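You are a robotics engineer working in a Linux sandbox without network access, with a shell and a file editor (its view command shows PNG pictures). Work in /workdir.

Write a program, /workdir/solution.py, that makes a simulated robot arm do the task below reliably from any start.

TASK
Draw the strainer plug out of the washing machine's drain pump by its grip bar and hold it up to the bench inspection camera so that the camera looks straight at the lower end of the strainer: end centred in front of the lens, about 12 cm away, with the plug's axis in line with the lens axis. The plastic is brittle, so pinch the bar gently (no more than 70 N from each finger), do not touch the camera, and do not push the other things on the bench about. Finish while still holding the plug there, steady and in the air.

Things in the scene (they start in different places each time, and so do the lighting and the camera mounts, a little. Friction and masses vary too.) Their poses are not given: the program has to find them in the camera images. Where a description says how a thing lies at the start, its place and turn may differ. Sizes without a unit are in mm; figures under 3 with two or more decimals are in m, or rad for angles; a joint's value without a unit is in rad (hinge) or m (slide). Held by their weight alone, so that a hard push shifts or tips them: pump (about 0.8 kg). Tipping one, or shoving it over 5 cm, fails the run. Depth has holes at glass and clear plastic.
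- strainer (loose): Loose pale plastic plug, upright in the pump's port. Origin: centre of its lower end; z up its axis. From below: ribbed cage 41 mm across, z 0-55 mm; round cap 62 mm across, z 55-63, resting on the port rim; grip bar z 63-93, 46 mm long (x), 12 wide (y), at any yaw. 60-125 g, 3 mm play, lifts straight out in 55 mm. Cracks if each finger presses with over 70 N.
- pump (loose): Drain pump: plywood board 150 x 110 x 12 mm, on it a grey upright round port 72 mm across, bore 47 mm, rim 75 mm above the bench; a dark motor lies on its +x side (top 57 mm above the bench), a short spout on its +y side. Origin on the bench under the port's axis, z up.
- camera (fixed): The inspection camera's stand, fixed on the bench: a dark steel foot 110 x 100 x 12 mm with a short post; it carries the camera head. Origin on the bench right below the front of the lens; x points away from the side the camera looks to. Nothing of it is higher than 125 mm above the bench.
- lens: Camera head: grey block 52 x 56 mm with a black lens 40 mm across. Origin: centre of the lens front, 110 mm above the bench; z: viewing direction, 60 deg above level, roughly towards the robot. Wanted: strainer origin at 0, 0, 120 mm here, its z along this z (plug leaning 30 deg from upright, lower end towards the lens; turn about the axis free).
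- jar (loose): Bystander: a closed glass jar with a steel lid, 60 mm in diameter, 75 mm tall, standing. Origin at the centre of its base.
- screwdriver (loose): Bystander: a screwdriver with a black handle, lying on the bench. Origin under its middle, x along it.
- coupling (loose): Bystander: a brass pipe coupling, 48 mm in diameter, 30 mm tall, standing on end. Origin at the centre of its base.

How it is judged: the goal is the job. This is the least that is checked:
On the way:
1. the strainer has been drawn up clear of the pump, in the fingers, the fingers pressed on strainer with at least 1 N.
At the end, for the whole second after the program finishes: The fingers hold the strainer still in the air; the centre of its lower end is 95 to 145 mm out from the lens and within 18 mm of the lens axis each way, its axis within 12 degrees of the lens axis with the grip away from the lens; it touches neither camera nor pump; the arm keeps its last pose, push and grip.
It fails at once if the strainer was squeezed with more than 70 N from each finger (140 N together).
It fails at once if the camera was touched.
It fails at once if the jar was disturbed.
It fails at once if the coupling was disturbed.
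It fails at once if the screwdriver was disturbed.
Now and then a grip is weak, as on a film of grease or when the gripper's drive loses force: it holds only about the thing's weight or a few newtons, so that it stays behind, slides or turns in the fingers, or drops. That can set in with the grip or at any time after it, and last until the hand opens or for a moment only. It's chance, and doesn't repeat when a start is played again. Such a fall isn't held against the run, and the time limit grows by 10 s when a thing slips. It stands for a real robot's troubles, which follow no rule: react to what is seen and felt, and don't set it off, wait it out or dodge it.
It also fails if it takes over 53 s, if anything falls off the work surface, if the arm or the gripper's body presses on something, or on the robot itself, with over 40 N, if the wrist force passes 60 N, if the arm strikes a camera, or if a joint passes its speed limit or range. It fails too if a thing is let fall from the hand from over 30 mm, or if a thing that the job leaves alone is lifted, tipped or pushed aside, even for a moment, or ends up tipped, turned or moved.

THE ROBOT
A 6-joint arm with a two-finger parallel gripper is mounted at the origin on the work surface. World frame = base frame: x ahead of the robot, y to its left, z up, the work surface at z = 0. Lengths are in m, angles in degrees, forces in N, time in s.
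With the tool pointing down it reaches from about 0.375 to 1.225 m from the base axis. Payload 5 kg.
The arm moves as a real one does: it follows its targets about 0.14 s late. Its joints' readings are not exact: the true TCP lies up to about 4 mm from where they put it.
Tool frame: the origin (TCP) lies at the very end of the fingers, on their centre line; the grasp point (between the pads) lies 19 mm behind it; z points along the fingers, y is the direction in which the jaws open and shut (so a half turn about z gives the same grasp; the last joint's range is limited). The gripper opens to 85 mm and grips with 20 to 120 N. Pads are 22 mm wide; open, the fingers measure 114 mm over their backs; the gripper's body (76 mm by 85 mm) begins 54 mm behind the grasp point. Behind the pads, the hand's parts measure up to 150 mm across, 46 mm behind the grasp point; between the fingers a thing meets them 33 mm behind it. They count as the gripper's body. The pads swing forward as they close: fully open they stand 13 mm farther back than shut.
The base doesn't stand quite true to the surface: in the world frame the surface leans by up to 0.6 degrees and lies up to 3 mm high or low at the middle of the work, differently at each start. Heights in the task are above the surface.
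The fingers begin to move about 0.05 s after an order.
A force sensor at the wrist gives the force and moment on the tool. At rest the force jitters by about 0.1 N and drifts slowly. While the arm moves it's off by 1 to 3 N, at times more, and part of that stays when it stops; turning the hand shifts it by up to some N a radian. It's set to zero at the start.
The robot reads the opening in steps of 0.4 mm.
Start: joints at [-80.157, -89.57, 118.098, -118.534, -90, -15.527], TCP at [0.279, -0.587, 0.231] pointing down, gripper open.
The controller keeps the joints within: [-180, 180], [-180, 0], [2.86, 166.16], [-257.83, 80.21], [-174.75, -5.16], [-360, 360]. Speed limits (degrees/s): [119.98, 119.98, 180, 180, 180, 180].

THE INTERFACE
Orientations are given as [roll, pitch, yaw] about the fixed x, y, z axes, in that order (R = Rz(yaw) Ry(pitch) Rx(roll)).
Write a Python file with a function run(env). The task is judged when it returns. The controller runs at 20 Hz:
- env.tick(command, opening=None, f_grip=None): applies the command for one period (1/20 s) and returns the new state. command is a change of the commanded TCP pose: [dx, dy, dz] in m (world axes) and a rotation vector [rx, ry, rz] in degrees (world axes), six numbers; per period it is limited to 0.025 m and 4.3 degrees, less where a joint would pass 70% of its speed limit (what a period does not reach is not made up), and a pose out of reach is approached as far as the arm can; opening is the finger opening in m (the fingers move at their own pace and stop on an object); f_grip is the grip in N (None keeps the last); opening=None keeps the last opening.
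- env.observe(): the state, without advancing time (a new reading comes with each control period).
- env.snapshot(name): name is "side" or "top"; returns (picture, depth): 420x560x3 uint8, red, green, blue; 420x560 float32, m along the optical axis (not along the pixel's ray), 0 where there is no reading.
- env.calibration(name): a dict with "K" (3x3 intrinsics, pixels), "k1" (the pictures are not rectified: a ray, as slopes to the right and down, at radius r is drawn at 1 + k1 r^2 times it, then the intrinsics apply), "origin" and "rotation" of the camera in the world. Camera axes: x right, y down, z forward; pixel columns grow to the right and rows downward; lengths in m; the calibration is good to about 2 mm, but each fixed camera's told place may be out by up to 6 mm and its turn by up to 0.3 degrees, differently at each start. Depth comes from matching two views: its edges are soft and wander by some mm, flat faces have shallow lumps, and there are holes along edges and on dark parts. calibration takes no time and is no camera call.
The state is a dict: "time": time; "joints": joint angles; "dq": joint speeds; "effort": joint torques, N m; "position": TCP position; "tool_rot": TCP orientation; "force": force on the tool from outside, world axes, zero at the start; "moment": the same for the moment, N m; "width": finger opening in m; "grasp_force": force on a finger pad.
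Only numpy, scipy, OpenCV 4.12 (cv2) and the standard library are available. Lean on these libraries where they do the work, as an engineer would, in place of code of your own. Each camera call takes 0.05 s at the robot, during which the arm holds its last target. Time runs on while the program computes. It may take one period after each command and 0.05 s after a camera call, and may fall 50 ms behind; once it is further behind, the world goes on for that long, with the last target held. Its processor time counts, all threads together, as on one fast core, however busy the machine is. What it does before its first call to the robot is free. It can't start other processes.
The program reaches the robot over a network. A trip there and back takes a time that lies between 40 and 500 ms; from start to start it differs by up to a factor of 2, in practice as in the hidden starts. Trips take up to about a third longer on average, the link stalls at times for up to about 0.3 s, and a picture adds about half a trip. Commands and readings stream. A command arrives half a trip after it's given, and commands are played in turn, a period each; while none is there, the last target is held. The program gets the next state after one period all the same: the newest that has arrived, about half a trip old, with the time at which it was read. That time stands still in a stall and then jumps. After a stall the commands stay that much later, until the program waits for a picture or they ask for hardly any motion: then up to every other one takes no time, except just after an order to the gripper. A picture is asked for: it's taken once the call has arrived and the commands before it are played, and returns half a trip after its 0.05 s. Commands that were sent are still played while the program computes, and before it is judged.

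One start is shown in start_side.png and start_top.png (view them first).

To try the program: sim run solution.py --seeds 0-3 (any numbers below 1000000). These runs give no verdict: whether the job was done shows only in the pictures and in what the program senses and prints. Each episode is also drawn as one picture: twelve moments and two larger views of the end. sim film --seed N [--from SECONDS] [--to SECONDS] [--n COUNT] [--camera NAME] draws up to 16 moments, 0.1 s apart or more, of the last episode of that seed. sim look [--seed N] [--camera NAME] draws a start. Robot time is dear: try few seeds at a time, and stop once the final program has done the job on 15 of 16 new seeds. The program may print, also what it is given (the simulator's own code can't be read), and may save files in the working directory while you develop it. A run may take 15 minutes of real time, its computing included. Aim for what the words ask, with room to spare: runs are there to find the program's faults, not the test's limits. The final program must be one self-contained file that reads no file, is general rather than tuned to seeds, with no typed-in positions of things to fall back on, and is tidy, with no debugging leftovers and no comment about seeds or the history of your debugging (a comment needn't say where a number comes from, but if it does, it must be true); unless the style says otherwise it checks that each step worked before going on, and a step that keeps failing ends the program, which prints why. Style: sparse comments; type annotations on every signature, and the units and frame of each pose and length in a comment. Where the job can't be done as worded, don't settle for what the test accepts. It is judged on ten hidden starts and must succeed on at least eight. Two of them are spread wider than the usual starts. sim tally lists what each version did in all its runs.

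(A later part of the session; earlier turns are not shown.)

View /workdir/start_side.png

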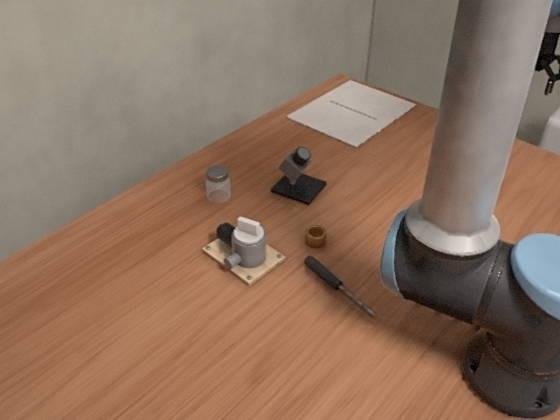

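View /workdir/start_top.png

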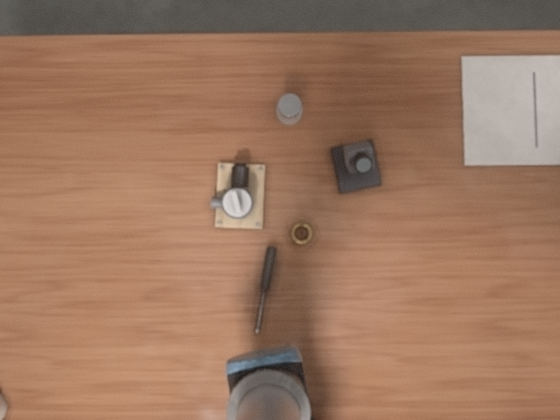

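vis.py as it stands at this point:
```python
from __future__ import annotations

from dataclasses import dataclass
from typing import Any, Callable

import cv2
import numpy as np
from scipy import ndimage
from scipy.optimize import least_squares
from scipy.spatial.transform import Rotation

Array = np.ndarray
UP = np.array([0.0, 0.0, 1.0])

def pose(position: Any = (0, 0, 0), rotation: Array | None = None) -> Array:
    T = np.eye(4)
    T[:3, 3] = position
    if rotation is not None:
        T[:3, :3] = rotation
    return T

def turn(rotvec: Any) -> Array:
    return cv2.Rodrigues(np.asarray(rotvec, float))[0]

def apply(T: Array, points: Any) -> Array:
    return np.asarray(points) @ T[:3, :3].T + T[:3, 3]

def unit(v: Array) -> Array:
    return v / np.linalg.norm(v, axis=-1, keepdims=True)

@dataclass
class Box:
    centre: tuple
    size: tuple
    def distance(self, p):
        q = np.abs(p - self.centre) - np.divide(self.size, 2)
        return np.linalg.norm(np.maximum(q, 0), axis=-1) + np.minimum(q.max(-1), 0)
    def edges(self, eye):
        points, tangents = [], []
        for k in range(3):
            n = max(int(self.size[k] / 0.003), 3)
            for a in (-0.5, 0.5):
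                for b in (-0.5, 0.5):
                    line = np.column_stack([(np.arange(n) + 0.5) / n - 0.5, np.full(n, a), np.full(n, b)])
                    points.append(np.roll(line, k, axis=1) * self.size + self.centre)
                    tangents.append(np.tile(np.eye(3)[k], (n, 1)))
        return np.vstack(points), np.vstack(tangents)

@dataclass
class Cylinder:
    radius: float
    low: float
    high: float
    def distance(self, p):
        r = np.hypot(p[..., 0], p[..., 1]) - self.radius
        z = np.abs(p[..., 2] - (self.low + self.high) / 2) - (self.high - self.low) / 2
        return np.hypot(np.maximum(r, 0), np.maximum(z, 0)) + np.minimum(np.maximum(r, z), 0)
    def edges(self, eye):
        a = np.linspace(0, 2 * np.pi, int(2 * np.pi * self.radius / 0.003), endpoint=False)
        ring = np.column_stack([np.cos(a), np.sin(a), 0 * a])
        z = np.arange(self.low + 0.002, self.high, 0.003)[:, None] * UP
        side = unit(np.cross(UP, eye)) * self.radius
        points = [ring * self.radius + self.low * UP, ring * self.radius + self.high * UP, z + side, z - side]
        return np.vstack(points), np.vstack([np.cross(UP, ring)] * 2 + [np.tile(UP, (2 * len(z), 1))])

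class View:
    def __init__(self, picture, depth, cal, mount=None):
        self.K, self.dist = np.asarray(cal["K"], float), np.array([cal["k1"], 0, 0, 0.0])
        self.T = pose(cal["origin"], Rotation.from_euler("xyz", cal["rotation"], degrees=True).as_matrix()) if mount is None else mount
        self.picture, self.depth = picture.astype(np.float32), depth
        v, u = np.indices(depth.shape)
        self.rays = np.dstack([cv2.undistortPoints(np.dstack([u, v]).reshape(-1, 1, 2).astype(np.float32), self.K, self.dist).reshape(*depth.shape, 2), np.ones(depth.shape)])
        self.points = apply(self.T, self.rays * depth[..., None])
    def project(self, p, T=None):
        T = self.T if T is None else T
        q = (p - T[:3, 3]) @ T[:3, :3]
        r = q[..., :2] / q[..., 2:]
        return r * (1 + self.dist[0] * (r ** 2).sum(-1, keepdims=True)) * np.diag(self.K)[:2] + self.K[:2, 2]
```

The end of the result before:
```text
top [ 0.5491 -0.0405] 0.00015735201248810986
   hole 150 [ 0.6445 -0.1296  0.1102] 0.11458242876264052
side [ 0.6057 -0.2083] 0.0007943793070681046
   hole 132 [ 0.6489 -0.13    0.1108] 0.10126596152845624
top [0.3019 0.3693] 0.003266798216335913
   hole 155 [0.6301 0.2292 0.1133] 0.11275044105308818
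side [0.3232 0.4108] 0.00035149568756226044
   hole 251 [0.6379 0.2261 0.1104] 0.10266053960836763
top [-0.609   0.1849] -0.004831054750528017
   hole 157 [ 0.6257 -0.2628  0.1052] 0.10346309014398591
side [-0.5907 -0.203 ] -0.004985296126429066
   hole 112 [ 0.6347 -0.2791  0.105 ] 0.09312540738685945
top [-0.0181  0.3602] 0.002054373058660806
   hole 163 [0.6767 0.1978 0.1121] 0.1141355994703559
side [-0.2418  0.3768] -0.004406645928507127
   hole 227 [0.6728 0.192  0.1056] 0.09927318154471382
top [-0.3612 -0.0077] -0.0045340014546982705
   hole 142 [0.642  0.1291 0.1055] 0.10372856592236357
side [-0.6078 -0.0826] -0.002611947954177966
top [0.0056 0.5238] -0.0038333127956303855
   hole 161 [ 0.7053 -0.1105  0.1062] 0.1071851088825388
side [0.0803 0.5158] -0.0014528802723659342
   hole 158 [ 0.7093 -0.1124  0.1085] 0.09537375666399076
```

```bash
cd /workdir; cat >> vis.py <<'E'

def distance(solids, p):
    return np.min([s.distance(p) for s in solids], axis=0)

def visible_edges(solids, blockers, eye):
    points, tangents = (np.vstack(a) for a in zip(*(s.edges(eye) for s in solids)))
    along = points[:, None] + unit(eye - points)[:, None] * np.r_[0.001, 0.002, np.arange(0.004, 0.1, 0.004)][:, None]
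    free = distance(solids + blockers, along).min(1) > -0.0002
    return points[free], tangents[free]

def find_edges(view, T, solids, blockers, reach):
    points, tangents = visible_edges(solids, blockers, apply(np.linalg.inv(T), view.T[:3, 3]))
    pixel = view.project(apply(T, points))
    normal = unit(view.project(apply(T, points + 0.001 * tangents)) - pixel)[:, ::-1] * [1, -1]
    steps = np.arange(-reach, reach + 0.01, 0.125)
    grid = (pixel[:, None] + normal[:, None] * steps[:, None]).astype(np.float32)
    half = 0.6 * normal[:, None].astype(np.float32)
    a, b = (cv2.remap(view.picture, grid + s * half, None, cv2.INTER_CUBIC, borderMode=cv2.BORDER_REPLICATE) for s in (1, -1))
    contrast = np.linalg.norm(a - b, axis=2)
    peak = np.zeros_like(contrast)
    peak[:, 1:-1] = contrast[:, 1:-1] * (contrast[:, 1:-1] >= np.maximum(contrast[:, :-2], contrast[:, 2:]))
    best = (np.sqrt(peak) * np.exp(-0.5 * (steps / (0.6 * reach)) ** 2)).argmax(1)
    rows = np.arange(len(best))
    weight = np.clip((peak[rows, best] - 5) / 20, 0, 1)
    return points, grid[rows, best], normal, weight

def fit_edges(views, place, x, spread, solids, blockers=[], reaches=(4, 3, 2, 1.5, 1.5)):
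    x0 = x = np.array(x, float)
    for reach in reaches:
        found = [find_edges(v, place(x), solids, blockers, reach) for v in views]
        def misfit(x):
            T = place(x)
            return np.concatenate([((v.project(apply(T, p)) - q) * n).sum(1) * w for v, (p, q, n, w) in zip(views, found)] + [(x - x0) / spread * 0.5])
        x = least_squares(misfit, x, loss="cauchy", f_scale=reach / 4, x_scale=spread, max_nfev=8).x
    return x
E
cat > t2.py <<'E'
from vis import *
import pickle,glob
np.set_printoptions(precision=4,suppress=True)
def draw(v,items,c,r=40,k=5):
    u,w=np.round(v.project(c)).astype(int)
    im=cv2.resize(cv2.getRectSubPix(v.picture.astype('u1'),(2*r+1,2*r+1),(float(u),float(w)))[...,::-1],None,fx=k,fy=k,interpolation=cv2.INTER_CUBIC)
    for T,S,B in items:
        p,_=visible_edges(S,B,apply(np.linalg.inv(T),v.T[:3,3]))
        for q in (v.project(apply(T,p))-[u-r,w-r]+.5)*k-.5: cv2.circle(im,tuple(np.round(q).astype(int)),1,(0,255,0),-1)
    return im
if __name__=='__main__':
 tiles=[]
 LENS=pose((0,0,.11),turn([0,-np.pi/6,0]))
 for f,(x,y,z,a) in zip(sorted(glob.glob('data/g_*')),[(.6445,-.1296,0,-.18),(.6301,.2292,.003,-.22),(.6257,-.2628,-.005,0),(.6767,.1978,.002,.12),(.642,.1291,-.0045,-.15),(.7053,-.1105,-.004,-.2)]):
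    d=pickle.load(open(f,'rb'));col=[]
    for n in('top','side'):
        v=View(*d[n][0],d[n+'_cal'])
        pl=lambda q:pose((q[0],q[1],z),turn(UP*q[2]))
        foot=[Box((0,0,.006),(.11,.1,.012))]
        q=fit_edges([v],pl,[x+.02*np.cos(a),y+.02*np.sin(a),a],[.01,.01,.2],foot,reaches=(6,5,4,3,2,1.5))
        lens=[Cylinder(.02,-.02,0)]
        q2=fit_edges([v],lambda p:pl([*p,q[2]])@LENS,[x,y],[.005,.005],lens)
        print(n,q,q2,turn(UP*q[2]).T@np.r_[q[:2]-q2,0])
        col.append(draw(v,[(pl(q),foot,[]),(pl([*q2,q[2]])@LENS,lens+[Box((0,0,-.047),(.052,.056,.05))],[])],np.r_[q[:2],.05],k=4))
    tiles.append(np.vstack(col))
 cv2.imwrite('pics/a.png',np.hstack(tiles))
E
python3 t2.py
```

View /workdir/pics/a.png

```text
top [ 0.6533 -0.1352 -0.1777] [ 0.6475 -0.1296] [ 0.0066 -0.0045  0.    ]
side [ 0.6563 -0.1271 -0.1721] [ 0.6458 -0.1269] [0.0104 0.0015 0.    ]
top [ 0.6427  0.2264 -0.2745] [0.6307 0.2285] [0.0122 0.0012 0.    ]
side [ 0.6427  0.2325 -0.2303] [0.6294 0.2329] [0.0131 0.0026 0.    ]
top [ 0.6384 -0.2616 -0.0507] [ 0.6266 -0.2618] [0.0118 0.0008 0.    ]
side [ 0.6404 -0.2726 -0.0176] [ 0.6328 -0.2733] [0.0076 0.0008 0.    ]
top [0.6867 0.1928 0.127 ] [0.6776 0.1969] [ 0.0085 -0.0052  0.    ]
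side [0.6838 0.2    0.1112] [0.6688 0.2012] [ 0.0147 -0.0028  0.    ]
top [ 0.6502  0.1271 -0.1678] [0.6444 0.128 ] [0.0059 0.0001 0.    ]
side [ 0.6548  0.1248 -0.1585] [0.6419 0.124 ] [0.0127 0.0027 0.    ]
top [ 0.7153 -0.1113 -0.2275] [ 0.7066 -0.11  ] [0.0088 0.0007 0.    ]
side [ 0.7182 -0.105  -0.2119] [ 0.708  -0.1087] [0.0091 0.0058 0.    ]
```

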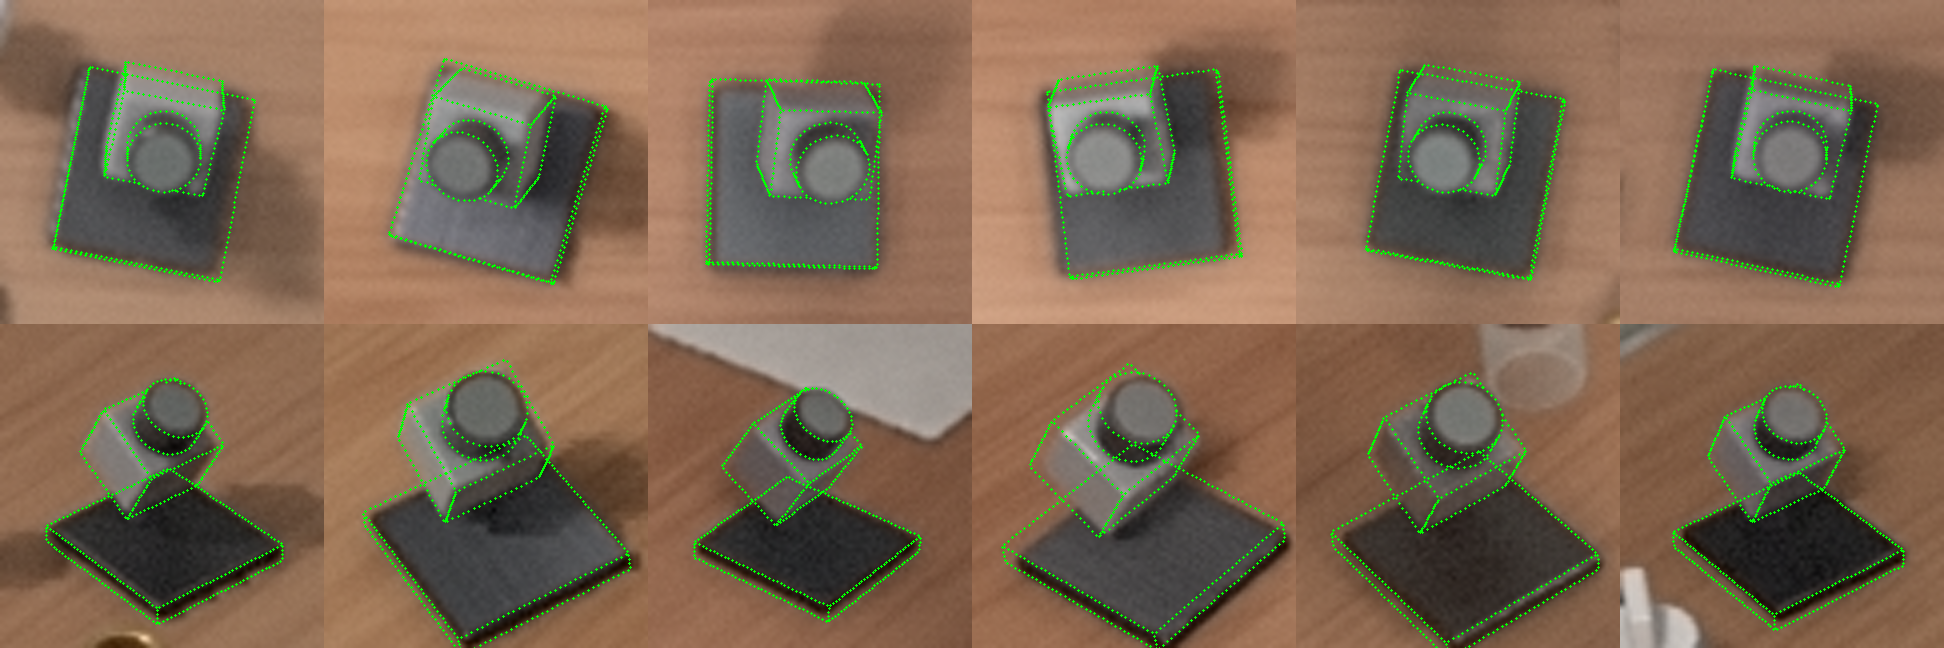

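```bash
cd /workdir; python3 - <<'E'
s=open('vis.py').read()
s=s[:s.index('def find_edges')].replace('import least_squares','import least_squares, differential_evolution')
s+='''
def nudged(T, pivot, steps):
    """steps (n, 6)"""
    D = np.tile(np.eye(4), (len(steps), 1, 1))
    D[:, :3, :3] = Rotation.from_rotvec(steps[:, 3:]).as_matrix()
    D[:, :3, 3] = steps[:, :3] + pivot - D[:, :3, :3] @ pivot
    return T @ D

def search(score, T, limits, pivot=np.zeros(3), rounds=25):
    limits = np.array(limits, float)
    free = np.diag(limits)[limits > 0]
    best = differential_evolution(lambda x: -score(nudged(T, pivot, x.T @ free)), [(-1, 1)] * len(free), x0=np.zeros(len(free)),
                                  popsize=12, maxiter=rounds, tol=0, polish=False, vectorized=True, updating="deferred", seed=0)
    return nudged(T, pivot, best.x[None] @ free)[0], -best.fun

def edge_score(view, T, solids, blockers=[]):
    points, tangents = visible_edges(solids, blockers, apply(np.linalg.inv(T), view.T[:3, 3]))
    normal = unit(view.project(apply(T, points + 0.001 * tangents)) - view.project(apply(T, points)))[:, ::-1] * [1, -1]
    gx, gy = (cv2.Sobel(view.picture, -1, *d, scale=1/8) for d in ((1, 0), (0, 1)))
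    def score(poses):
        pixel = view.project(points @ poses[:, :3, :3].transpose(0, 2, 1) + poses[:, None, :3, 3]).astype(np.float32)
        a, b = (cv2.remap(g, pixel, None, cv2.INTER_CUBIC) for g in (gx, gy))
        across = a * normal[:, :1] + b * normal[:, 1:]
        return np.sqrt(np.linalg.norm(across, axis=2) + 1).mean(1)
    return score

@dataclass
class Placed:
    solid: Any
    T: Array
    def distance(self, p):
        return self.solid.distance(apply(np.linalg.inv(self.T), p))
    def edges(self, eye):
        p, t = self.solid.edges(apply(np.linalg.inv(self.T), eye))
        return apply(self.T, p), t @ self.T[:3, :3].T
'''
open('vis.py','w').write(s)
E
cat > t3.py <<'E'
from t2 import *
import time
tiles=[]
LENS=pose((0,0,.11),turn([0,-np.pi/6,0]))
def stand(off=.01,lz=.022,hz=.045,rg=.017,a=.052,b=.056):
    return [Box((off,0,.006),(.11,.1,.012)),Placed(Cylinder(.02,-lz,0),LENS),Placed(Cylinder(rg,0,0),LENS),Placed(Box((0,0,-lz-hz/2),(a,b,hz)),LENS)]
fits=[]
for f,(x,y,z,a) in zip(sorted(glob.glob('data/g_*')),[(.6445,-.1296,0,-.18),(.6301,.2292,.003,-.22),(.6257,-.2628,-.005,0),(.6767,.1978,.002,.12),(.642,.1291,-.0045,-.15),(.7053,-.1105,-.004,-.2)]):
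    d=pickle.load(open(f,'rb'));col=[]
    for n in('top','side'):
        v=View(*d[n][0],d[n+'_cal']);T=pose((x,y,z),turn(UP*a));t=time.time()
        T,s=search(edge_score(v,T,stand()),T,[.015,.015,0,0,0,.2])
        T,s=search(edge_score(v,T,stand()),T,[.003,.003,0,0,0,.05],rounds=12)
        print(n,T[:3,3],np.degrees(np.arctan2(T[1,0],T[0,0])),s,time.time()-t);fits.append((v,T))
        col.append(draw(v,[(T,stand(),[])],T[:3,3]+UP*.05,k=4))
    tiles.append(np.vstack(col))
cv2.imwrite('pics/a.png',np.hstack(tiles))
for k,r in dict(off=range(6,17,2),lz=range(16,30,2),hz=range(36,56,2),rg=range(14,20),a=range(48,60,2),b=range(48,60,2)).items():
    print(k,[(x,round(float(np.mean([edge_score(v,T,stand(**{k:x/1e3}))(T[None]) for v,T in fits])),2)) for x in r])
E
python3 t3.py
```

View /workdir/pics/a.png

```text
top [ 0.6451 -0.127   0.    ] -10.550354538693156 4.643040844753739 0.09958124160766602
side [ 0.6471 -0.1266  0.    ] -10.139904604342439 5.115383534756 0.09372448921203613
top [0.6333 0.2301 0.003 ] -16.09732233164205 4.402110671415973 0.09736251831054688
side [0.6317 0.2336 0.003 ] -13.00116289376688 5.1280500568527545 0.09434247016906738
top [ 0.6279 -0.2614 -0.005 ] -2.5811072563090893 4.276258075326271 0.09764957427978516
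side [ 0.6329 -0.2747 -0.005 ] -1.0850486081743405 5.027295451255497 0.0931851863861084
top [0.6774 0.1968 0.002 ] 7.570655052699042 4.865650704816257 0.09617042541503906
side [0.6644 0.2    0.002 ] 5.745914508599039 5.086343436271732 0.09431099891662598
top [ 0.6417  0.1291 -0.0045] -10.297764887965277 4.708101125275325 0.09943318367004395
side [ 0.6414  0.1246 -0.0045] -10.10577818014417 4.601011018323009 0.09525847434997559
top [ 0.7063 -0.109  -0.004 ] -13.171599744957136 5.061368236265176 0.09658551216125488
side [ 0.7077 -0.1056 -0.004 ] -12.64890557130254 4.962607218761378 0.09356474876403809
off [(6, 4.66), (8, 4.78), (10, 4.82), (12, 4.71), (14, 4.56), (16, 4.39)]
lz [(16, 4.65), (18, 4.73), (20, 4.79), (22, 4.82), (24, 4.83), (26, 4.82), (28, 4.77)]
hz [(36, 4.76), (38, 4.78), (40, 4.8), (42, 4.81), (44, 4.82), (46, 4.82), (48, 4.81), (50, 4.79), (52, 4.76), (54, 4.73)]
rg [(14, 4.73), (15, 4.8), (16, 4.83), (17, 4.82), (18, 4.78), (19, 4.75)]
a [(48, 4.81), (50, 4.83), (52, 4.82), (54, 4.77), (56, 4.69), (58, 4.61)]
b [(48, 4.63), (50, 4.7), (52, 4.76), (54, 4.81), (56, 4.82), (58, 4.79)]
```

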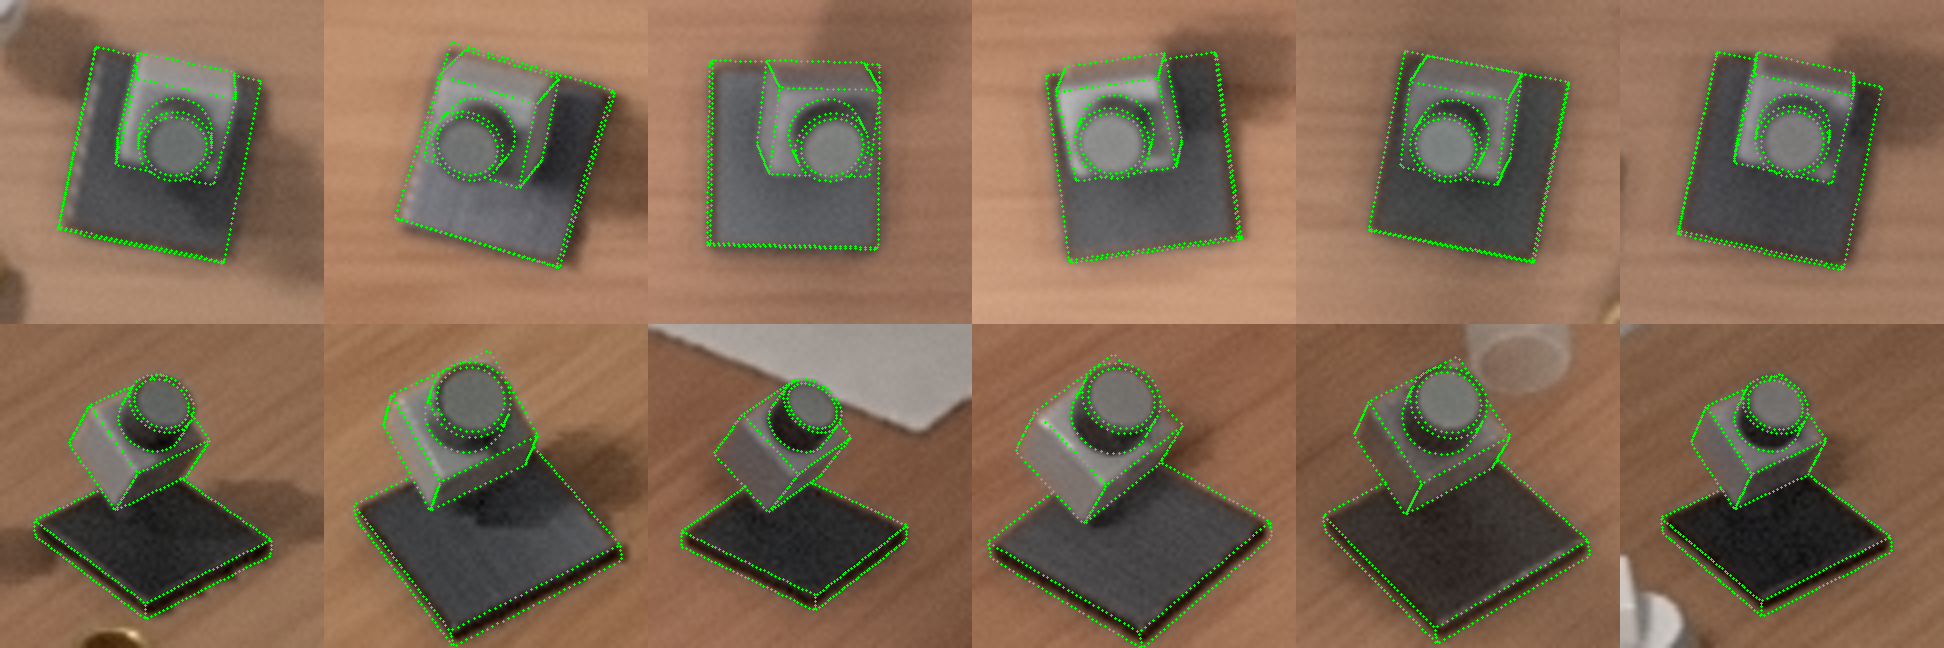

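```bash
cd /workdir; cat > geo.py <<'E'
"""Draws the strainer plug out of the drain pump and holds it up to the inspection camera.

Lengths are in m, angles in rad, forces in N and times in s unless a comment says otherwise.
A pose is a 4x4 matrix that takes a thing's own frame into the world (the robot's base frame).
"""
from __future__ import annotations

from dataclasses import dataclass
from typing import Any, Callable, Sequence

import cv2
import numpy as np
from scipy import ndimage
from scipy.optimize import differential_evolution, least_squares
from scipy.spatial import cKDTree
from scipy.spatial.transform import Rotation

Array = np.ndarray
Score = Callable[[Array], Array]  # a stack of poses -> how well each one fits
X, Y, Z = np.eye(3)


class Failure(Exception):
    """A step did not work and cannot be tried again."""


# ---------------------------------------------------------------- geometry

def pose(position: Any = (0, 0, 0), rotvec: Any = (0, 0, 0)) -> Array:
    # position in m and rotation vector in rad, both in the parent frame
    T = np.eye(4)
    T[:3, :3] = Rotation.from_rotvec(rotvec).as_matrix()
    T[:3, 3] = position
    return T


def pose_from_euler(position: Array, angles: Array) -> Array:
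    # position in m, roll-pitch-yaw in degrees, world frame
    return pose(position, Rotation.from_euler("xyz", angles, degrees=True).as_rotvec())


def inv(T: Array) -> Array:
    return np.linalg.inv(T)


def apply(T: Array, points: Any) -> Array:
    # points in m, from the frame of T (one pose or a stack) into its parent frame
    shift = T[:3, 3] if T.ndim == 2 else T[:, None, :3, 3]
    return np.asarray(points) @ np.swapaxes(T[..., :3, :3], -1, -2) + shift


def unit(v: Array) -> Array:
    return v / np.linalg.norm(v, axis=-1, keepdims=True)


def angle(a: Array, b: Array) -> float:
    return float(np.arccos(np.clip(unit(a) @ unit(b), -1, 1)))


def difference(a: Array, b: Array) -> tuple[Array, Array]:
    # shift (m) and rotation vector (rad) that take pose a to pose b, parent axes
    return b[:3, 3] - a[:3, 3], Rotation.from_matrix(b[:3, :3] @ a[:3, :3].T).as_rotvec()


def moved(T: Array, shift: Any, rotvec: Any = (0, 0, 0)) -> Array:
    # T shifted (m) and turned (rad) about its own origin, parent axes
    return pose(T[:3, 3] + shift, rotvec) @ pose(-T[:3, 3]) @ T


@dataclass
class Box:
    size: tuple[float, float, float]  # m
    frame: Array  # pose of its centre in the model's frame

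    def distance(self, points: Array) -> Array:
        # signed distance (m) of points (m, model frame)
        q = np.abs((points - self.frame[:3, 3]) @ self.frame[:3, :3]) - np.divide(self.size, 2)
        return np.linalg.norm(np.maximum(q, 0), axis=-1) + np.minimum(q.max(-1), 0)

    def edges(self, eye: Array) -> tuple[Array, Array]:
        # points on the edges (m) and their directions; these and the eye (m) in the model's frame
        points, tangents = [], []
        for k in range(3):
            n = int(self.size[k] / 0.003)
            for a, b in ((-0.5, -0.5), (-0.5, 0.5), (0.5, -0.5), (0.5, 0.5)):
                line = np.column_stack([(np.arange(n) + 0.5) / n - 0.5, np.full(n, a), np.full(n, b)])
                points.append(np.roll(line, k, axis=1) * self.size)
                tangents.append(np.tile(self.frame[:3, k], (n, 1)))
        return apply(self.frame, np.vstack(points)), np.vstack(tangents)


@dataclass
class Cylinder:
    radius: float  # m
    height: float  # m
    frame: Array  # pose of its centre in the model's frame, z along the axis

    def distance(self, points: Array) -> Array:
        # signed distance (m) of points (m, model frame)
        q = (points - self.frame[:3, 3]) @ self.frame[:3, :3]
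        r, z = np.hypot(q[..., 0], q[..., 1]) - self.radius, np.abs(q[..., 2]) - self.height / 2
        return np.hypot(np.maximum(r, 0), np.maximum(z, 0)) + np.minimum(np.maximum(r, z), 0)

    def edges(self, eye: Array) -> tuple[Array, Array]:
        # points on the rims and flanks (m) and their directions; these and the eye (m) in the model's frame
        a = np.arange(0, 2 * np.pi, 0.003 / self.radius)
        ring = np.column_stack([np.cos(a), np.sin(a), np.zeros_like(a)])
        end = Z * self.height / 2
        line = np.arange(0.002, self.height, 0.003)[:, None] * Z - end
        flank = unit(np.cross(Z, apply(inv(self.frame), eye))) * self.radius
        points = np.vstack([ring * self.radius - end, ring * self.radius + end, line - flank, line + flank])
        tangents = np.vstack([np.cross(Z, ring), np.cross(Z, ring), np.tile(Z, (2 * len(line), 1))])
        return apply(self.frame, points), tangents @ self.frame[:3, :3].T


Model = Sequence["Box | Cylinder"]


def distance(model: Model, points: Array) -> Array:
    # signed distance (m) of points (m, model frame) from the model
    return np.min([solid.distance(points) for solid in model], axis=0)


# Sizes and poses in m, each in its own thing's frame.
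LENS = pose((0, 0, 0.110), (0, -np.pi / 6, 0))  # in the stand's frame
STAND = [Box((0.110, 0.100, 0.012), pose((0.010, 0, 0.006))),
         Box((0.052, 0.056, 0.044), LENS @ pose((0, 0, -0.046))),
         Cylinder(0.020, 0.024, LENS @ pose((0, 0, -0.012))),
         Cylinder(0.016, 0.0, LENS)]
CAGE = Cylinder(0.0205, 0.055, pose((0, 0, 0.0275)))
CAP = Cylinder(0.031, 0.008, pose((0, 0, 0.059)))
BAR = Box((0.046, 0.012, 0.030), pose((0, 0, 0.078)))
PLUG = [CAGE, CAP, BAR]
BAR_CENTRE = BAR.frame[:3, 3]
SEAT_HEIGHT = 0.020  # m, the seated plug's lower end above the bench
PORT = Cylinder(0.036, 0.063, pose((0, 0, 0.0235)))  # in the seated plug's frame


# ---------------------------------------------------------------- pictures

class Camera:
    def __init__(self, env: Any, name: str) -> None:
        calibration = env.calibration(name)
        self.env, self.name = env, name
        self.K, self.k1 = np.asarray(calibration["K"], float), float(calibration["k1"])
        self.mount = pose_from_euler(calibration["origin"], calibration["rotation"])  # world
        v, u = np.indices((420, 560), np.float32)
        slopes = cv2.undistortPoints(np.dstack([u, v]).reshape(-1, 1, 2), self.K, np.array([self.k1, 0, 0, 0]))
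        self.rays = np.dstack([slopes.reshape(420, 560, 2), np.ones_like(u)])  # camera frame, z = 1

    def project(self, points: Array) -> Array:
        # points (m, world) -> pixels (column, row)
        q = (points - self.mount[:3, 3]) @ self.mount[:3, :3]
        r = q[..., :2] / q[..., 2:]
        r = r * (1 + self.k1 * (r[..., :1] ** 2 + r[..., 1:] ** 2))
        return (r * np.diag(self.K)[:2] + self.K[:2, 2]).astype(np.float32)

    def look(self) -> View:
        picture, depth = self.env.snapshot(self.name)
        return View(self, picture.astype(np.float32), depth)


@dataclass
class View:
    camera: Camera
    picture: Array
    depth: Array  # m along the optical axis

    def points(self) -> Array:
        # per pixel, m, world; NaN where there is no reading
        depth = np.where(self.depth > 0, self.depth, np.nan)
        return self.camera.rays * depth[..., None] @ self.camera.mount[:3, :3].T + self.camera.mount[:3, 3]

    def unhidden(self, points: Array) -> Array:
        # which points (m, world) are in the picture with nothing well in front of them
        depth = cv2.remap(self.depth, self.camera.project(points)[None], None, cv2.INTER_NEAREST, borderValue=0.01)[0]
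        return (depth == 0) | (depth > apply(inv(self.camera.mount), points)[:, 2] - 0.06)


def outline(view: View, T: Array, model: Model, screens: Model = ()) -> tuple[Array, Array]:
    # edge points (m, model frame) and directions of the model at pose T (world) that neither it nor the screens hide
    eye = apply(inv(T), view.camera.mount[:3, 3])
    points, tangents = (np.vstack(part) for part in zip(*(solid.edges(eye) for solid in model)))
    steps = np.r_[0.001, 0.002, np.arange(0.004, 0.1, 0.004)]
    sight = points[:, None] + unit(eye - points)[:, None] * steps[:, None]
    free = distance([*model, *screens], sight).min(1) > -0.0002
    return points[free], tangents[free]


def edge_score(view: View, T: Array, model: Model, screens: Model = ()) -> Score:
    """Scores poses near T (world) by the colour contrast across the model's edges."""
    points, tangents = outline(view, T, model, screens)
    seen = view.unhidden(apply(T, points))
    if seen.sum() < 20:
        return lambda poses: np.zeros(len(poses))
    points, tangents, project = points[seen], tangents[seen], view.camera.project
    along = unit(project(apply(T, points + 0.001 * tangents)) - project(apply(T, points)))
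    gx, gy = (cv2.Sobel(view.picture, -1, dx, 1 - dx, scale=1 / 8) for dx in (1, 0))

    def score(poses: Array) -> Array:
        pixels = project(apply(poses, points))
        a, b = (cv2.remap(g, pixels, None, cv2.INTER_CUBIC) for g in (gx, gy))
        return np.sqrt(np.linalg.norm(a * along[:, 1:] - b * along[:, :1], axis=2) + 1).mean(1)
    return score


def surface_score(points: Array, model: Model) -> Score:
    """Scores poses (world) by the share of the points (m, world) that lie on the model."""
    points = points[::len(points) // 300 + 1]
    return lambda poses: (1 / (1 + (distance(model, apply(inv(poses), points)) / 0.005) ** 2)).mean(1)


def search(scores: Sequence[Score], T: Array, limits: Sequence[float], pivot: Any = (0, 0, 0), rounds: int = 25) -> Array:
    """The best-scoring pose near T (world).

    limits: largest shifts (m) along and turns (rad) about T's own axes; the turns are about pivot (m, T's frame).
    """
    axes = np.diag(limits)[np.array(limits) > 0]

    def poses(x: Array) -> Array:
        steps = x.T @ axes
        D = np.tile(np.eye(4), (len(steps), 1, 1))
        D[:, :3, :3] = Rotation.from_rotvec(steps[:, 3:]).as_matrix()
        D[:, :3, 3] = steps[:, :3] + pivot - D[:, :3, :3] @ pivot
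        return T @ D

    best = differential_evolution(lambda x: -sum(score(poses(x)) for score in scores), [(-1, 1)] * len(axes),
                                  x0=np.zeros(len(axes)), popsize=12, maxiter=rounds, tol=0, polish=False,
                                  vectorized=True, updating="deferred", seed=0)
    return poses(best.x[:, None])[0]


def fit_flat(views: Sequence[View], T: Array, model: Model, screens: Model, reach: float, swing: float) -> Array:
    # slides T (world) by up to reach (m) in its xy plane and turns it by up to swing (rad) onto the colour edges
    for limits, rounds in (((reach, reach, 0, 0, 0, swing), 25), ((0.003, 0.003, 0, 0, 0, 0.08), 12)):
        T = search([edge_score(view, T, model, screens) for view in views], T, limits, rounds=rounds)
    return T


# ---------------------------------------------------------------- the scene

WORK_MIDDLE = np.array([0.6, 0.0, 0.0])  # m, world


def within_reach(points: Array) -> Array:
    # points in m, world
    radius = np.hypot(points[..., 0], points[..., 1])
    return (points[..., 0] > 0.2) & (radius > 0.3) & (radius < 1.15)


def find_bench(view: View) -> Array:
    # pose (world) of the bench's surface at the middle of the work, z along its normal
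    points = view.points()[::4, ::4]
    points = points[within_reach(points) & (np.abs(points[..., 2]) < 0.025)] - WORK_MIDDLE
    if len(points) < 500:
        raise Failure(f"the {view.camera.name} camera does not see the bench")
    A = np.column_stack([points[:, :2], np.ones(len(points))])
    sx, sy, height = least_squares(lambda c: A @ c - points[:, 2], np.zeros(3), loss="cauchy", f_scale=0.003).x
    return pose(WORK_MIDDLE + height * Z, (sy, -sx, 0))


def tall_things(points: Array) -> list[Array]:
    # pixel masks of things as tall as the seated plug or the camera head; points in m, bench frame
    height = points[..., 2]
    arm = ndimage.binary_dilation(height > 0.16, iterations=5)
    labels, _ = ndimage.label((height > 0.068) & within_reach(points + WORK_MIDDLE) & ~arm)
    masks = [labels == k for k in np.flatnonzero(np.bincount(labels.ravel())[1:] > 120) + 1]
    return [mask for mask in masks if np.percentile(height[mask], 95) > 0.088]


def best_match(points: Array, masks: Sequence[Array], model: Model, lift: float, name: str) -> Array:
    # pose (bench frame) of the model, upright and lift (m) above the bench, on the masked points (m, bench frame) it fits best
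    found = []
    for mask in masks:
        score = surface_score(points[mask], model)
        T = search([score], pose((*points[mask][:, :2].mean(0), lift)), (0.035, 0.035, 0, 0, 0, np.pi / 2))
        found.append((score(T[None])[0], T))
    print(name, [round(f[0], 2) for f in found])
    quality, T = max(found, key=lambda entry: entry[0], default=(0, None))
    if quality < 0.55:
        raise Failure(f"the {name} was not found")
    return T


@dataclass
class Scene:
    top: Camera
    side: Camera
    bench: Array  # pose, world
    stand: Array  # pose, world
    seat: Array  # pose of the plug as it sat in the pump, world
    before: list[View]  # top and side, before anything was moved


def survey(top: Camera, side: Camera) -> Scene:
    """Finds the plug and the stand in each picture, then corrects both mounts to agree on their mean."""
    views = [top.look(), side.look()]
    benches = [find_bench(view) for view in views]
    shift, lean = difference(*benches)
    bench = moved(benches[0], shift / 2, lean / 2)
    bench[2, 3] /= 2  # the base stands truer to the bench than the cameras' places are known
    for view, seen in zip(views, benches):
        view.camera.mount = bench @ inv(seen) @ view.camera.mount

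    points = apply(inv(bench), views[0].points())
    masks = tall_things(points)
    seat = bench @ best_match(points, masks, [CAP, BAR, PORT], SEAT_HEIGHT, "plug")
    stand = bench @ best_match(points, masks, STAND, 0.0, "inspection camera")
    print('coarse', seat[:3,3], np.degrees(np.arctan2(seat[1,0],seat[0,0])), stand[:3,3], np.degrees(np.arctan2(stand[1,0],stand[0,0])))
    things = [(seat, [CAP, BAR], [PORT]), (stand, STAND, [])]
    things = [(fit_flat(views[:1], T, model, screens, 0.008, 0.35), model, screens) for T, model, screens in things]

    gaps = [fit_flat(views[1:], T, model, screens, 0.02, 0.1)[:3, 3] - T[:3, 3] for T, model, screens in things
            if views[1].unhidden(apply(T, outline(views[1], T, model, screens)[0])).mean() > 0.7]
    print('gaps', gaps)
    gap = np.mean(gaps, axis=0) if gaps else np.zeros(3)
    top.mount, side.mount = moved(top.mount, 0.4 * gap), moved(side.mount, -0.6 * gap)
    seat, stand = (fit_flat(views, moved(T, 0.4 * gap), model, screens, 0.003, 0.1) for T, model, screens in things)
    return Scene(top, side, bench, stand, seat, views)
E
cat > dev.py <<'E'
import numpy as np,cv2,pickle,glob,time,importlib,sys
np.set_printoptions(precision=4,suppress=True,linewidth=160)
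class Fake:
    def __init__(s,d): s.d=d
    def calibration(s,n): return s.d[n+'_cal']
    def snapshot(s,n): return s.d[n][0]
def draw(G,v,items,c,r=40,k=4):
    u,w=np.round(v.camera.project(c)).astype(int)
    im=cv2.resize(cv2.getRectSubPix(v.picture.astype('u1'),(2*r+1,2*r+1),(float(u),float(w)))[...,::-1],None,fx=k,fy=k,interpolation=cv2.INTER_CUBIC)
    for (T,S,B),col in zip(items,[(0,255,0),(0,0,255),(255,0,0)]):
        p,_=G.outline(v,T,S,B)
        for q in (v.camera.project(G.apply(T,p))-[u-r,w-r]+.5)*k-.5: cv2.circle(im,tuple(np.round(q).astype(int)),1,col,-1)
    return im
E
cat > t4.py <<'E'
from dev import *
import geo as G
tiles=[]
for f in sorted(glob.glob('data/g_*')):
    e=Fake(pickle.load(open(f,'rb')));c=[G.Camera(e,n) for n in('top','side')];t=time.process_time()
    s=G.survey(*c);print(time.process_time()-t,[(T[:3,3],np.degrees(np.arctan2(T[1,0],T[0,0]))) for T in(s.seat,s.stand)]);print()
    tiles.append(np.vstack([draw(G,v,[(s.seat,[G.CAP,G.BAR],[G.PORT])],s.seat[:3,3]+[0,0,.06],r=22,k=7)[:315,:315] for v in s.before]+[draw(G,v,[(s.stand,G.STAND,[])],s.stand[:3,3]+[0,0,.06])[:315,:315] for v in s.before]))
cv2.imwrite('pics/a.png',np.hstack(tiles))
# kinematics check
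q=np.radians([-80.15685804,-89.57051318,118.09817339,-118.53349417,-90.00019122,-15.52731394])
d=[.1807,0,0,.17415,.11985,.11655];a=[0,-.6127,-.57155,0,0,0];al=[np.pi/2,0,0,np.pi/2,-np.pi/2,0]
T=np.eye(4)
for i in range(6):T=T@G.pose((0,0,d[i]),(0,0,q[i]))@G.pose((a[i],0,0),(al[i],0,0))
print(T,G.pose_from_euler([0.27850412,-0.58733266,0.23134513],[179.998,-.0056,-64.6295]))
E
OMP_NUM_THREADS=1 python3 t4.py
```

View /workdir/pics/a.png

```text
plug [np.float64(0.86), np.float64(0.63)]
inspection camera [np.float64(0.71), np.float64(0.89)]
coarse [0.6591 0.1753 0.0205] -22.23689237262552 [ 0.6469 -0.1303  0.0011] -9.218570515597008
gaps [array([ 0.0001,  0.0036, -0.    ]), array([ 0.0003,  0.0041, -0.    ])]
0.7193248400000001 [(array([0.6588, 0.1737, 0.0205]), np.float64(-27.02754130731078)), (array([ 0.6455, -0.127 ,  0.001 ]), np.float64(-9.369188174604549))]

plug [np.float64(0.72), np.float64(0.85)]
inspection camera [np.float64(0.87), np.float64(0.67)]
coarse [ 0.5277 -0.2991  0.0185] -44.05876815627591 [0.6275 0.2323 0.0027] -14.524237020863314
gaps [array([0.0014, 0.0045, 0.    ]), array([0.0009, 0.0049, 0.    ])]
0.7046626549999999 [(array([ 0.5291, -0.2954,  0.0185]), np.float64(-32.890489311594074)), (array([0.631 , 0.2304, 0.0027]), np.float64(-12.090995519834959))]

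plug [np.float64(0.84), np.float64(0.72)]
inspection camera [np.float64(0.72), np.float64(0.87)]
coarse [0.6504 0.2702 0.0169] 13.986496333636213 [ 0.6204 -0.2611 -0.0026] -5.241548789200606
gaps [array([ 0.0074, -0.0125, -0.0001]), array([ 0.0069, -0.0124, -0.0001])]
0.6791994540000001 [(array([0.6538, 0.2655, 0.0169]), np.float64(19.674017210930163)), (array([ 0.6273, -0.2662, -0.0026]), np.float64(-2.7534854612788715))]

plug [np.float64(0.68), np.float64(0.85)]
inspection camera [np.float64(0.88), np.float64(0.77)]
coarse [ 0.625  -0.3173  0.0174] 28.569659106005982 [0.6739 0.1972 0.0005] 7.959822891112134
gaps [array([-0.0079,  0.0057,  0.0001]), array([-0.0076, -0.0005,  0.    ])]
0.713769563 [(array([ 0.6248, -0.3118,  0.0174]), np.float64(18.483099170576082)), (array([0.6735, 0.1967, 0.0005]), np.float64(8.497449897806648))]

plug [np.float64(0.65), np.float64(0.85)]
inspection camera [np.float64(0.84), np.float64(0.7)]
coarse [ 0.6051 -0.2004  0.0183] -47.2954707301799 [ 0.6385  0.1297 -0.0022] -4.465612395988535
gaps [array([ 0.0005, -0.0045,  0.    ]), array([-0.0019, -0.0037,  0.    ])]
0.6899492589999996 [(array([ 0.6062, -0.1991,  0.0183]), np.float64(-40.97543403996027)), (array([ 0.6405,  0.1275, -0.0023]), np.float64(-10.30520800681786))]

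plug [np.float64(0.67), np.float64(0.85)]
inspection camera [np.float64(0.84), np.float64(0.75)]
coarse [0.6535 0.0787 0.0195] -44.34661770835553 [ 0.704  -0.1109 -0.0022] -5.960198597572696
gaps [array([0.0005, 0.0027, 0.    ]), array([0.0002, 0.0036, 0.    ])]
0.7389314520000001 [(array([0.6557, 0.0785, 0.0195]), np.float64(-36.16113021849033)), (array([ 0.7065, -0.1074, -0.0022]), np.float64(-12.808765151765874))]

[[ 0.9036  0.4285 -0.     -0.2787]
 [ 0.4285 -0.9036  0.0001  0.5876]
 [ 0.     -0.0001 -1.      0.4039]
 [ 0.      0.      0.      1.    ]] [[ 0.4285 -0.9036  0.      0.2785]
 [-0.9036 -0.4285 -0.0001 -0.5873]
 [ 0.0001  0.     -1.      0.2313]
 [ 0.      0.      0.      1.    ]]
```

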